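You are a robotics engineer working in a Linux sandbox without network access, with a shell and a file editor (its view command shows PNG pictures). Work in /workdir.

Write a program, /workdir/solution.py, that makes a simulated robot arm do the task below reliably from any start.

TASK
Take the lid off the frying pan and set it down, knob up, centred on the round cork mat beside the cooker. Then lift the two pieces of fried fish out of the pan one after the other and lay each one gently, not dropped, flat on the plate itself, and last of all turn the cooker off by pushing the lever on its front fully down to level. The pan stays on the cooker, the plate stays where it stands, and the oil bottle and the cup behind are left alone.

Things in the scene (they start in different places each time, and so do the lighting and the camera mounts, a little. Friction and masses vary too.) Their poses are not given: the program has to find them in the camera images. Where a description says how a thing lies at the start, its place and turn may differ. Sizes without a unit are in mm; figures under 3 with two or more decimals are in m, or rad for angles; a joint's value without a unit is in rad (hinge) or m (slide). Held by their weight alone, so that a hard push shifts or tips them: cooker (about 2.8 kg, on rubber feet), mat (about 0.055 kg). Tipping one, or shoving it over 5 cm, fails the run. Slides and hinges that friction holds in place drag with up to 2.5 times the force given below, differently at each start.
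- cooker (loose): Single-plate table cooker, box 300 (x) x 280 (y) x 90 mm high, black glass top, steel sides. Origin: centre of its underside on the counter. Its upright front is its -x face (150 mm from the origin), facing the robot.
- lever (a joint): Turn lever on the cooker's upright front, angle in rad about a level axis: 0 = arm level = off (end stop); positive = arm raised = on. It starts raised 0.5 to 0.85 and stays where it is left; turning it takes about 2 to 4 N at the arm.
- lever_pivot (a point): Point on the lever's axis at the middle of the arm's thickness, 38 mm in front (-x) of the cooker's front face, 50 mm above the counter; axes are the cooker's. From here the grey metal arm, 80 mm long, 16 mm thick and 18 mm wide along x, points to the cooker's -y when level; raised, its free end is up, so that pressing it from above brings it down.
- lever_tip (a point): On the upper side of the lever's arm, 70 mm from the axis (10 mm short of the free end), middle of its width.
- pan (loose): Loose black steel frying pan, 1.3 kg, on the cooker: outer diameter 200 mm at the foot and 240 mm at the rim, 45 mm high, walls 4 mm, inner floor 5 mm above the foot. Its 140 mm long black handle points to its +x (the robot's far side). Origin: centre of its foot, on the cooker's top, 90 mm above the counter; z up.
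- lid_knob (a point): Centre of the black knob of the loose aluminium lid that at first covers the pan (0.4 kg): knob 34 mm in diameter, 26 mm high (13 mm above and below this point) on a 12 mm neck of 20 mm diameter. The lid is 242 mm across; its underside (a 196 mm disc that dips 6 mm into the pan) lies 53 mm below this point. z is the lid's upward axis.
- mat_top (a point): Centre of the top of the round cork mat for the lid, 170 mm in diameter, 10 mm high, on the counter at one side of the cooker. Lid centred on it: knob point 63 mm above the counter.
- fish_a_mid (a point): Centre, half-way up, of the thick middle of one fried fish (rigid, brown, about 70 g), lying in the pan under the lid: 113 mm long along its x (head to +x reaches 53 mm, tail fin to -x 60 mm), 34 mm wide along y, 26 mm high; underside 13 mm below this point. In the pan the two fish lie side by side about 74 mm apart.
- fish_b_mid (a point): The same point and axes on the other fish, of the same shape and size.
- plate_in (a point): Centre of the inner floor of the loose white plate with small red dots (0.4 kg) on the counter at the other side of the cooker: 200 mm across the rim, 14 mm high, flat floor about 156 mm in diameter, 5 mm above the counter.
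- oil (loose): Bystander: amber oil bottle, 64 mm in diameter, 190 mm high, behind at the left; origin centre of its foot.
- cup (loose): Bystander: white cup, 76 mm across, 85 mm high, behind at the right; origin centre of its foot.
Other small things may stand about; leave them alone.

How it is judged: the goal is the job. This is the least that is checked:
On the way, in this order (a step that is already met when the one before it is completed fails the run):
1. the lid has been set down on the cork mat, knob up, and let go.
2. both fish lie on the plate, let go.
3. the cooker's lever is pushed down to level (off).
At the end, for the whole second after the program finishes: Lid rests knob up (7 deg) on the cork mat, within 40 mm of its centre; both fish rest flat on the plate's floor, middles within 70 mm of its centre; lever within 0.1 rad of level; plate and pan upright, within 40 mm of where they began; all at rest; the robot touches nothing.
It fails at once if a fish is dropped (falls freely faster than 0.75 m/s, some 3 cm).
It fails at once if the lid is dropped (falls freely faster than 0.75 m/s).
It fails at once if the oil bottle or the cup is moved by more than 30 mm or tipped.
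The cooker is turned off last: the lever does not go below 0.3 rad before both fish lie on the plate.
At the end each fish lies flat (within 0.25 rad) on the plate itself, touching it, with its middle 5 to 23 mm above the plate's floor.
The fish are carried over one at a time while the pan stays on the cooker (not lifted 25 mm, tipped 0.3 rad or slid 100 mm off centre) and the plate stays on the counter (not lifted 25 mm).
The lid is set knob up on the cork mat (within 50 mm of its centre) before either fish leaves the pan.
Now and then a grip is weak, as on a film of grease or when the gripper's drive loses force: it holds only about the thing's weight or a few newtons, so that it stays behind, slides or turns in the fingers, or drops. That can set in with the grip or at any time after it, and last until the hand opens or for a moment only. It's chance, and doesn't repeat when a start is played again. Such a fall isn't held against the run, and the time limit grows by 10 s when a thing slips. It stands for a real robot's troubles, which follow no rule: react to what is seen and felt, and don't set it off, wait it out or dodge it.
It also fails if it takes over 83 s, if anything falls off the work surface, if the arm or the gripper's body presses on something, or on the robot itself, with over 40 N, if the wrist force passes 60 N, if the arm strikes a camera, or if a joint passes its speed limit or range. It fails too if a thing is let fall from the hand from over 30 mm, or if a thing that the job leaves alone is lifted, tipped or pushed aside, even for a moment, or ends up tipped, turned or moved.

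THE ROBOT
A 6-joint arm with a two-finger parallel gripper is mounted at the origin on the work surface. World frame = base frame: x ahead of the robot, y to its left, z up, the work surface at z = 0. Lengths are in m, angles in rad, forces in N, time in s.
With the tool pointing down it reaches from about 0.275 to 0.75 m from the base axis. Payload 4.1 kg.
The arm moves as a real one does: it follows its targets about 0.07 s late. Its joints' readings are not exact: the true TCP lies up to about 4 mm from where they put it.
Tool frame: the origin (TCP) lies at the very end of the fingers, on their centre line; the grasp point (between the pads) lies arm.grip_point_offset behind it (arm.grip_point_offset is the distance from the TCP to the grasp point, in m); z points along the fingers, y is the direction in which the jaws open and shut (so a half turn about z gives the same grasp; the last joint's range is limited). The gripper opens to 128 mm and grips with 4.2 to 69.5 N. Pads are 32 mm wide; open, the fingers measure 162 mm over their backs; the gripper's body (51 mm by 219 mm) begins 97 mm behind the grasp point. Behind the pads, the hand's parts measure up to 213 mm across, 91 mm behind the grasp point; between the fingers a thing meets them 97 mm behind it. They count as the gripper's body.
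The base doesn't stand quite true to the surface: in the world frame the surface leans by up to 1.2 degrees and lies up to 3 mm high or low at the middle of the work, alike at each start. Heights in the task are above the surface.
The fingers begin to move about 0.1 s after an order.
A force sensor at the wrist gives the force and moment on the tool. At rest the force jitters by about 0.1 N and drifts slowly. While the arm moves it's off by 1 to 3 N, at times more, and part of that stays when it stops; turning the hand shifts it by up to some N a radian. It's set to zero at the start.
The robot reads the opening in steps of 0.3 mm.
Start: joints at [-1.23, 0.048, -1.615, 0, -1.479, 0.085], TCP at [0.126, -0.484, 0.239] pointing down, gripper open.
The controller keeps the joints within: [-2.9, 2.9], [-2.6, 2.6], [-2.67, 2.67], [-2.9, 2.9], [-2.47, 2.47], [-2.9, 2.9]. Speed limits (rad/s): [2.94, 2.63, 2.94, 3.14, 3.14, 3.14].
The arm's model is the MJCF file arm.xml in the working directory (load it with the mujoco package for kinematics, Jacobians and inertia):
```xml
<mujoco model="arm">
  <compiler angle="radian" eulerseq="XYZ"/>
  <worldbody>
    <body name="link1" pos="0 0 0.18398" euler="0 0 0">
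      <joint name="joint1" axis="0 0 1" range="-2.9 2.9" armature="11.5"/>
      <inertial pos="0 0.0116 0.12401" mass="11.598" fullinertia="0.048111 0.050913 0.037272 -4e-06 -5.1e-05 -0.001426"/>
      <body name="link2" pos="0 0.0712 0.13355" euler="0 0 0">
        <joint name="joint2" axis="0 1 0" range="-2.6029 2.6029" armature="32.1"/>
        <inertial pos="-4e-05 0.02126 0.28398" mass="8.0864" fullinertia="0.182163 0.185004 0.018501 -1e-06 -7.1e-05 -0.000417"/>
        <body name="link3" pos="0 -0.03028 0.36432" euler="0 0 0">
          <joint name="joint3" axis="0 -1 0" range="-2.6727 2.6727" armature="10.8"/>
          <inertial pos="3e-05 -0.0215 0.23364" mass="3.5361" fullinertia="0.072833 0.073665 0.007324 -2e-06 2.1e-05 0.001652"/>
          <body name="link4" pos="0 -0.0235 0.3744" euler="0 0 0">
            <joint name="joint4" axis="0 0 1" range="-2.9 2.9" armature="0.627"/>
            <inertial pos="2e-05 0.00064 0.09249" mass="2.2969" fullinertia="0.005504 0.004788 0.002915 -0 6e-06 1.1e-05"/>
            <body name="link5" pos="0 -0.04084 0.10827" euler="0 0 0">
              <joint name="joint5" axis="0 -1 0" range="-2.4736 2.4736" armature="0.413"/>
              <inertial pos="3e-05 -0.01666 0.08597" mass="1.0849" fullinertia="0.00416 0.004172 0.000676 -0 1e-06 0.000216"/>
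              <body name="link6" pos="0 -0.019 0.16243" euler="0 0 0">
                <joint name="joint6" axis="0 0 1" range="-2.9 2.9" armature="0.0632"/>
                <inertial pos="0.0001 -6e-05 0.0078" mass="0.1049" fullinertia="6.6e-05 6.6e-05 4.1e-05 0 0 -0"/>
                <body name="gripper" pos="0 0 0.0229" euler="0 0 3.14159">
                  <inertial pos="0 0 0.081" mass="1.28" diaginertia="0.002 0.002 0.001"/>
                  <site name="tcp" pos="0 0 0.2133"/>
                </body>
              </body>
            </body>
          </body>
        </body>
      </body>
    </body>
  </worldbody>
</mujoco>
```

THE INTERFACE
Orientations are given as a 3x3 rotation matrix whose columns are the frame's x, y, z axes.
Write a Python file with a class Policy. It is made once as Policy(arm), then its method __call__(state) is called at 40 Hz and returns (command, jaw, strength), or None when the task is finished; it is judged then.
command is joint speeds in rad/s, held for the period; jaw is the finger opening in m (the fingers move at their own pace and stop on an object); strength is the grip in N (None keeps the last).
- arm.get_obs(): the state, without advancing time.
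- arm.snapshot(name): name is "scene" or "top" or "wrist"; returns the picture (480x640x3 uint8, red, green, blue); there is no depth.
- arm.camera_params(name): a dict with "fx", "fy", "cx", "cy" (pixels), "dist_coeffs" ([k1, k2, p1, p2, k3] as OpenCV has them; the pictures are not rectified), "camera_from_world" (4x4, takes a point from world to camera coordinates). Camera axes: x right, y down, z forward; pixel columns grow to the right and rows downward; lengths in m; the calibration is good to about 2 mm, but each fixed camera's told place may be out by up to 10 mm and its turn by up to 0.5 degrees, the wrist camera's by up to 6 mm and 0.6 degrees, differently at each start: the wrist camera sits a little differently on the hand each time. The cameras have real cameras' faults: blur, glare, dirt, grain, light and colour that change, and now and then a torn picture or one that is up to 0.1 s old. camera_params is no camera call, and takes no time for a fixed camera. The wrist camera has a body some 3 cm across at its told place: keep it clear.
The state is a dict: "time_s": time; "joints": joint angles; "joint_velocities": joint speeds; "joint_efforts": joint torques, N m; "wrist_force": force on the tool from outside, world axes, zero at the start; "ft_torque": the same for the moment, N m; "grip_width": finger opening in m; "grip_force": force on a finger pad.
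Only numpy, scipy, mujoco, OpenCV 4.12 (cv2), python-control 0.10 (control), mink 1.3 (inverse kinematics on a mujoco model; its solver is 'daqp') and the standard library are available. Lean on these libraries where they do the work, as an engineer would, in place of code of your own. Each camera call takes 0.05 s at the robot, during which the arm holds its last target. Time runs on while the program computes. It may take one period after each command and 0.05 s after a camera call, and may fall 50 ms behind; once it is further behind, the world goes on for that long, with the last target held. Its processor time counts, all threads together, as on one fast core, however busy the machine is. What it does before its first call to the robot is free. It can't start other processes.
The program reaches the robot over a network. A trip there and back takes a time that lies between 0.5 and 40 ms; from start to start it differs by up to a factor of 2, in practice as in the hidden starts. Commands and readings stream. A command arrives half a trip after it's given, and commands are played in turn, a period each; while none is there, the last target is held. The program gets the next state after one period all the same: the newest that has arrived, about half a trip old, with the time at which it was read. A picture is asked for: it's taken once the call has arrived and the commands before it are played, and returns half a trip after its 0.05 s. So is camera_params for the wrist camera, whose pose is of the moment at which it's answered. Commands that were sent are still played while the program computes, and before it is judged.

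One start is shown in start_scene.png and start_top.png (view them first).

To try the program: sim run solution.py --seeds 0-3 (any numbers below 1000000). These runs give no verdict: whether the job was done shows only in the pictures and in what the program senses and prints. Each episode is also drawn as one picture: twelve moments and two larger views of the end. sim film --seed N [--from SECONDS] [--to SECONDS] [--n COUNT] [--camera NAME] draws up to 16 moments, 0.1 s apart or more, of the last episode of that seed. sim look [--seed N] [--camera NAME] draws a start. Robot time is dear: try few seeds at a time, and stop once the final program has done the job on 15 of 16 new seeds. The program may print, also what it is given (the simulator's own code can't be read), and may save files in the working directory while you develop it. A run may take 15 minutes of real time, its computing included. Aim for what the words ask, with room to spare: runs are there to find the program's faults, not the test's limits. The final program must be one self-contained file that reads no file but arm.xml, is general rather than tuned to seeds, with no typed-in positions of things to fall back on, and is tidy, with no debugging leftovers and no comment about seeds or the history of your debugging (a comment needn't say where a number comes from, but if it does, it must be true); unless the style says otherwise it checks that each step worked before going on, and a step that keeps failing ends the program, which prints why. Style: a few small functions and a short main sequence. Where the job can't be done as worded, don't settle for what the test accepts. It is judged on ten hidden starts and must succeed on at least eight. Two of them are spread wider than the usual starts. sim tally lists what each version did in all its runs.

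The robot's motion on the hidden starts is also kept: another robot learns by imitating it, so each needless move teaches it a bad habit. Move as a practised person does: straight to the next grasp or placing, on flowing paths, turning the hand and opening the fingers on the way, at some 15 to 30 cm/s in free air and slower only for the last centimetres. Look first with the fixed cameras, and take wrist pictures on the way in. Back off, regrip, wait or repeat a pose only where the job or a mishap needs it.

```bash
cd /workdir; ls -la; cat arm.xml | head -5; sim --help; nproc; python -V
```

View /workdir/start_scene.png

View /workdir/start_top.png

```text
total 764
drwxr-xr-x  3 agent agent   4096 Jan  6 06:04 .
drwxr-xr-x 23 root  root    4096 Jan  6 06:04 ..
-rw-r--r--  1 agent agent   2093 Jan  1  1970 arm.xml
drwxr-xr-x  2 agent agent   4096 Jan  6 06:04 pics
-rw-r--r--  1 agent agent 485361 Jan  1  1970 start_scene.png
-rw-r--r--  1 agent agent 277334 Jan  1  1970 start_top.png
<mujoco model="arm">
  <compiler angle="radian" eulerseq="XYZ"/>
  <worldbody>
    <body name="link1" pos="0 0 0.18398" euler="0 0 0">
      <joint name="joint1" axis="0 0 1" range="-2.9 2.9" armature="11.5"/>
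usage: sim [-h] {run,look,film,tally} ...

positional arguments:
  {run,look,film,tally}

options:
  -h, --help            show this help message and exit
4
Python 3.13.15
```

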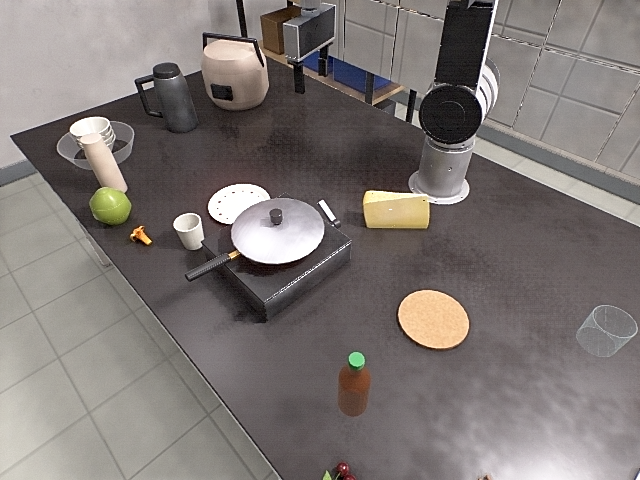

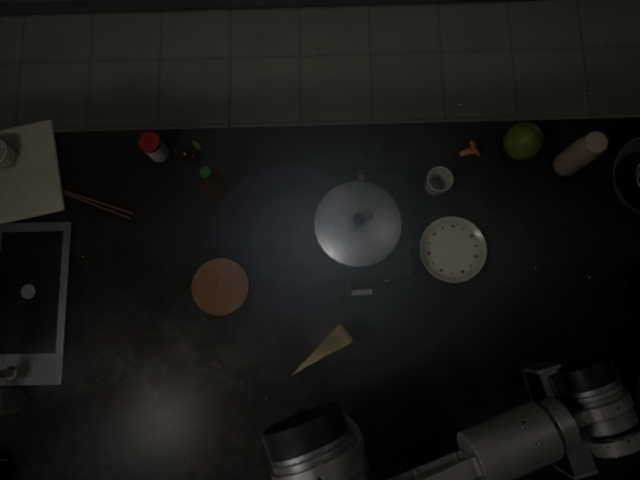

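```bash
cd /workdir; for c in run look film tally; do sim $c --help; done; ls pics; sim look --seed 1; sim look --seed 1 --camera wrist; ls pics
```

```text
usage: sim run [-h] [--seeds SEEDS] [--film] program

positional arguments:
  program

options:
  -h, --help     show this help message and exit
  --seeds SEEDS
  --film
usage: sim look [-h] [--seed SEED] [--camera CAMERA]

options:
  -h, --help       show this help message and exit
  --seed SEED
  --camera CAMERA
usage: sim film [-h] [--seed SEED] [--from START] [--to STOP] [--n N]
                [--camera CAMERA]

options:
  -h, --help       show this help message and exit
  --seed SEED
  --from START
  --to STOP
  --n N
  --camera CAMERA
usage: sim tally [-h] [program]

positional arguments:
  program

options:
  -h, --help  show this help message and exit
picture: /workdir/pics/look_1.png
picture: /workdir/pics/look_2.png
look_1.png
look_2.png
```

View /workdir/pics/look_1.png

View /workdir/pics/look_2.png

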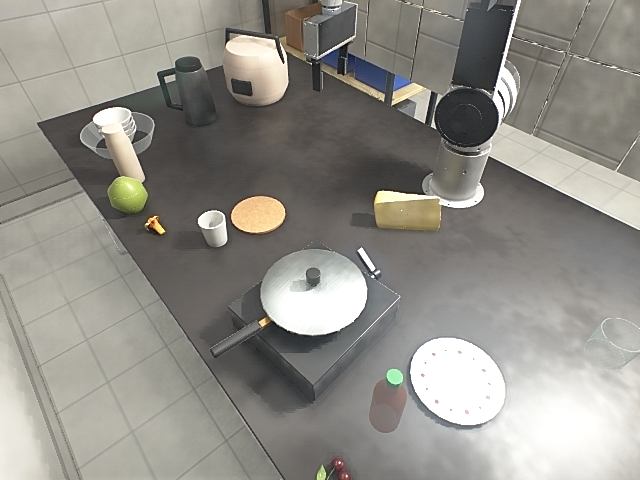

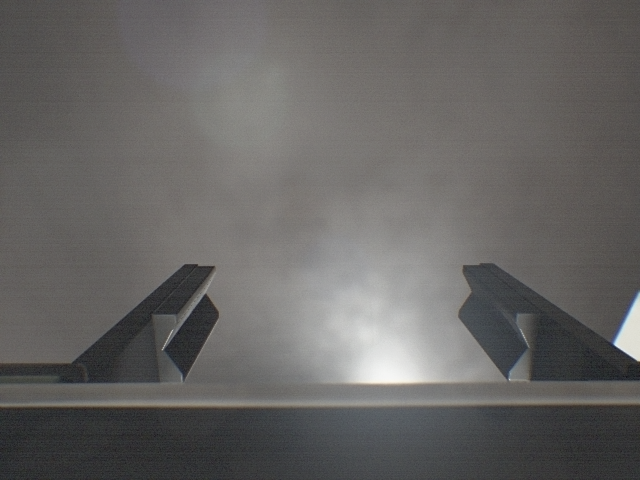

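```bash
cd /workdir; mkdir -p d; cat > cap.py <<'E'
import numpy as np, pickle, time, os
class Policy:
    def __init__(s, arm):
        s.arm=arm
    def __call__(s, st):
        a=s.arm; D={'st':st,'off':a.grip_point_offset}
        for n in ('scene','top','wrist'):
            D[n]=[a.snapshot(n) for _ in range(2)]; D[n+'_p']=a.camera_params(n)
        i=len([f for f in os.listdir('d') if f.startswith('cap')])
        pickle.dump(D,open(f'd/cap{time.time():.2f}.pkl','wb'))
        np.set_printoptions(precision=4,suppress=True)
        print(D['top_p']['camera_from_world'][:3,3])
        if i==0:
            print(st,a.grip_point_offset,[x for x in dir(a) if x[0]!='_'])
            for n in ('scene','top','wrist'): print(n,D[n+'_p'],np.linalg.inv(D[n+'_p']['camera_from_world']))
        return None
E
time sim run cap.py --seeds 0-11; ls d pics
```

```text
seed 0: ran (1.75 s)
  peaks (forces smoothed over 0.04 s; joint_speed as a share of its limit): {'wrist_N': 0.05, 'joint_speed': 0.0}
  printed:
    [-0.0025  0.5838  1.517 ]
seed 1: ran (1.77 s)
  peaks (forces smoothed over 0.04 s; joint_speed as a share of its limit): {'wrist_N': 0.05, 'joint_speed': 0.0}
  printed:
    [-0.0087  0.5823  1.4942]
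    {'time_s': 0.0, 'joints': array([-1.2301,  0.0486, -1.6156,  0.0001, -1.4789,  0.0849]), 'joint_velocities': array([-0.0004,  0.0005, -0.0027, -0.0001,  0.0031,  0.0022]), 'joint_efforts': array([  0.3407, -32.9238,  30.2864,  -1.3491,   0.0493,   0.004 ]), 'wrist_force': array([0., 0., 0.]), 'ft_torque': array([0.0061, 0.0041, 0.0023]), 'grip_force': 0.0, 'grip_width': 0.128366} 0.0115 ['IKError', 'camera_params', 'get_obs', 'grip_point_offset', 'snapshot']
    scene {'fx': 409.8, 'fy': 409.8, 'cx': 316.8, 'cy': 245.8, 'dist_coeffs': array([0.05, 0.  , 0.  , 0.  , 0.  ]), 'camera_from_world': array([[-0.7747,  0.6323, -0.0095,  0.4585],
           [ 0.4642,  0.5584, -0.6875, -0.1976],
           [-0.4294, -0.537 , -0.7261,  1.3832],
           [ 0.    ,  0.    ,  0.    ,  1.    ]])} [[-0.7747  0.4642 -0.4294  1.0409]
     [ 0.6323  0.5584 -0.537   0.5632]
     [-0.0095 -0.6875 -0.7261  0.8728]
     [ 0.      0.      0.      1.    ]]
    top {'fx': 537.59, 'fy': 537.59, 'cx': 319.5, 'cy': 239.5, 'dist_coeffs': array([0., 0., 0., 0., 0.]), 'camera_from_world': array([[ 0.0144, -0.9997,  0.0213, -0.0087],
           [-0.9834, -0.0181, -0.1804,  0.5823],
           [ 0.1807, -0.0184, -0.9834,  1.4942],
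           [ 0.    ,  0.    ,  0.    ,  1.    ]])} [[ 0.0144 -0.9834  0.1807  0.3027]
     [-0.9997 -0.0181 -0.0184  0.0293]
     [ 0.0213 -0.1804 -0.9834  1.5745]
     [ 0.      0.      0.      1.    ]]
    wrist {'fx': 391.39, 'fy': 390.83, 'cx': 319.61, 'cy': 235.37, 'dist_coeffs': array([-0.0549,  0.062 ,  0.0002, -0.    , -0.021 ]), 'camera_from_world': array([[-0.967 , -0.2546, -0.0003,  0.0129],
           [-0.2468,  0.9372,  0.2463,  0.4523],
           [-0.0624,  0.2383, -0.9692,  0.5603],
           [ 0.    ,  0.    ,  0.    ,  1.    ]])} [[-0.967  -0.2468 -0.0624  0.1591]
     [-0.2546  0.9372  0.2383 -0.5541]
     [-0.0003  0.2463 -0.9692  0.4316]
     [ 0.      0.      0.      1.    ]]
seed 2: ran (1.83 s)
  peaks (forces smoothed over 0.04 s; joint_speed as a share of its limit): {'wrist_N': 0.05, 'joint_speed': 0.0}
  printed:
    [0.032  0.5809 1.5005]
seed 3: ran (1.77 s)
  peaks (forces smoothed over 0.04 s; joint_speed as a share of its limit): {'wrist_N': 0.05, 'joint_speed': 0.0}
  printed:
    [-0.016   0.5619  1.5472]
seed 4: ran (1.75 s)
  peaks (forces smoothed over 0.04 s; joint_speed as a share of its limit): {'wrist_N': 0.05, 'joint_speed': 0.0}
  printed:
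    [0.0122 0.5963 1.5152]
seed 5: ran (1.79 s)
  peaks (forces smoothed over 0.04 s; joint_speed as a share of its limit): {'wrist_N': 0.05, 'joint_speed': 0.0}
  printed:
    [-0.0028  0.5772  1.5296]
seed 6: ran (1.78 s)
  peaks (forces smoothed over 0.04 s; joint_speed as a share of its limit): {'wrist_N': 0.05, 'joint_speed': 0.0}
  printed:
    [-0.0022  0.5978  1.4876]
seed 7: ran (1.74 s)
  peaks (forces smoothed over 0.04 s; joint_speed as a share of its limit): {'wrist_N': 0.05, 'joint_speed': 0.0}
  printed:
    [0.0037 0.5895 1.4982]
seed 8: ran (1.81 s)
  peaks (forces smoothed over 0.04 s; joint_speed as a share of its limit): {'wrist_N': 0.05, 'joint_speed': 0.0}
  printed:
    [-0.0108  0.5824  1.5341]
seed 9: ran (1.82 s)
  peaks (forces smoothed over 0.04 s; joint_speed as a share of its limit): {'wrist_N': 0.05, 'joint_speed': 0.0}
  printed:
    [0.0095 0.6038 1.5093]
seed 10: ran (1.86 s)
  peaks (forces smoothed over 0.04 s; joint_speed as a share of its limit): {'wrist_N': 0.05, 'joint_speed': 0.0}
  printed:
    [0.054  0.5822 1.5157]
seed 11: ran (1.85 s)
  peaks (forces smoothed over 0.04 s; joint_speed as a share of its limit): {'wrist_N': 0.05, 'joint_speed': 0.0}
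  printed:
    [0.0238 0.5527 1.5447]
12 run
d:
cap1799215508.58.pkl
cap1799215512.83.pkl
cap1799215513.03.pkl
cap1799215513.32.pkl
cap1799215524.06.pkl
cap1799215529.68.pkl
cap1799215530.29.pkl
cap1799215530.76.pkl
cap1799215540.14.pkl
cap1799215545.84.pkl
cap1799215545.94.pkl
cap1799215546.74.pkl

pics:
look_1.png
look_2.png

real	0m54.361s
user	0m0.039s
sys	0m0.016s
```

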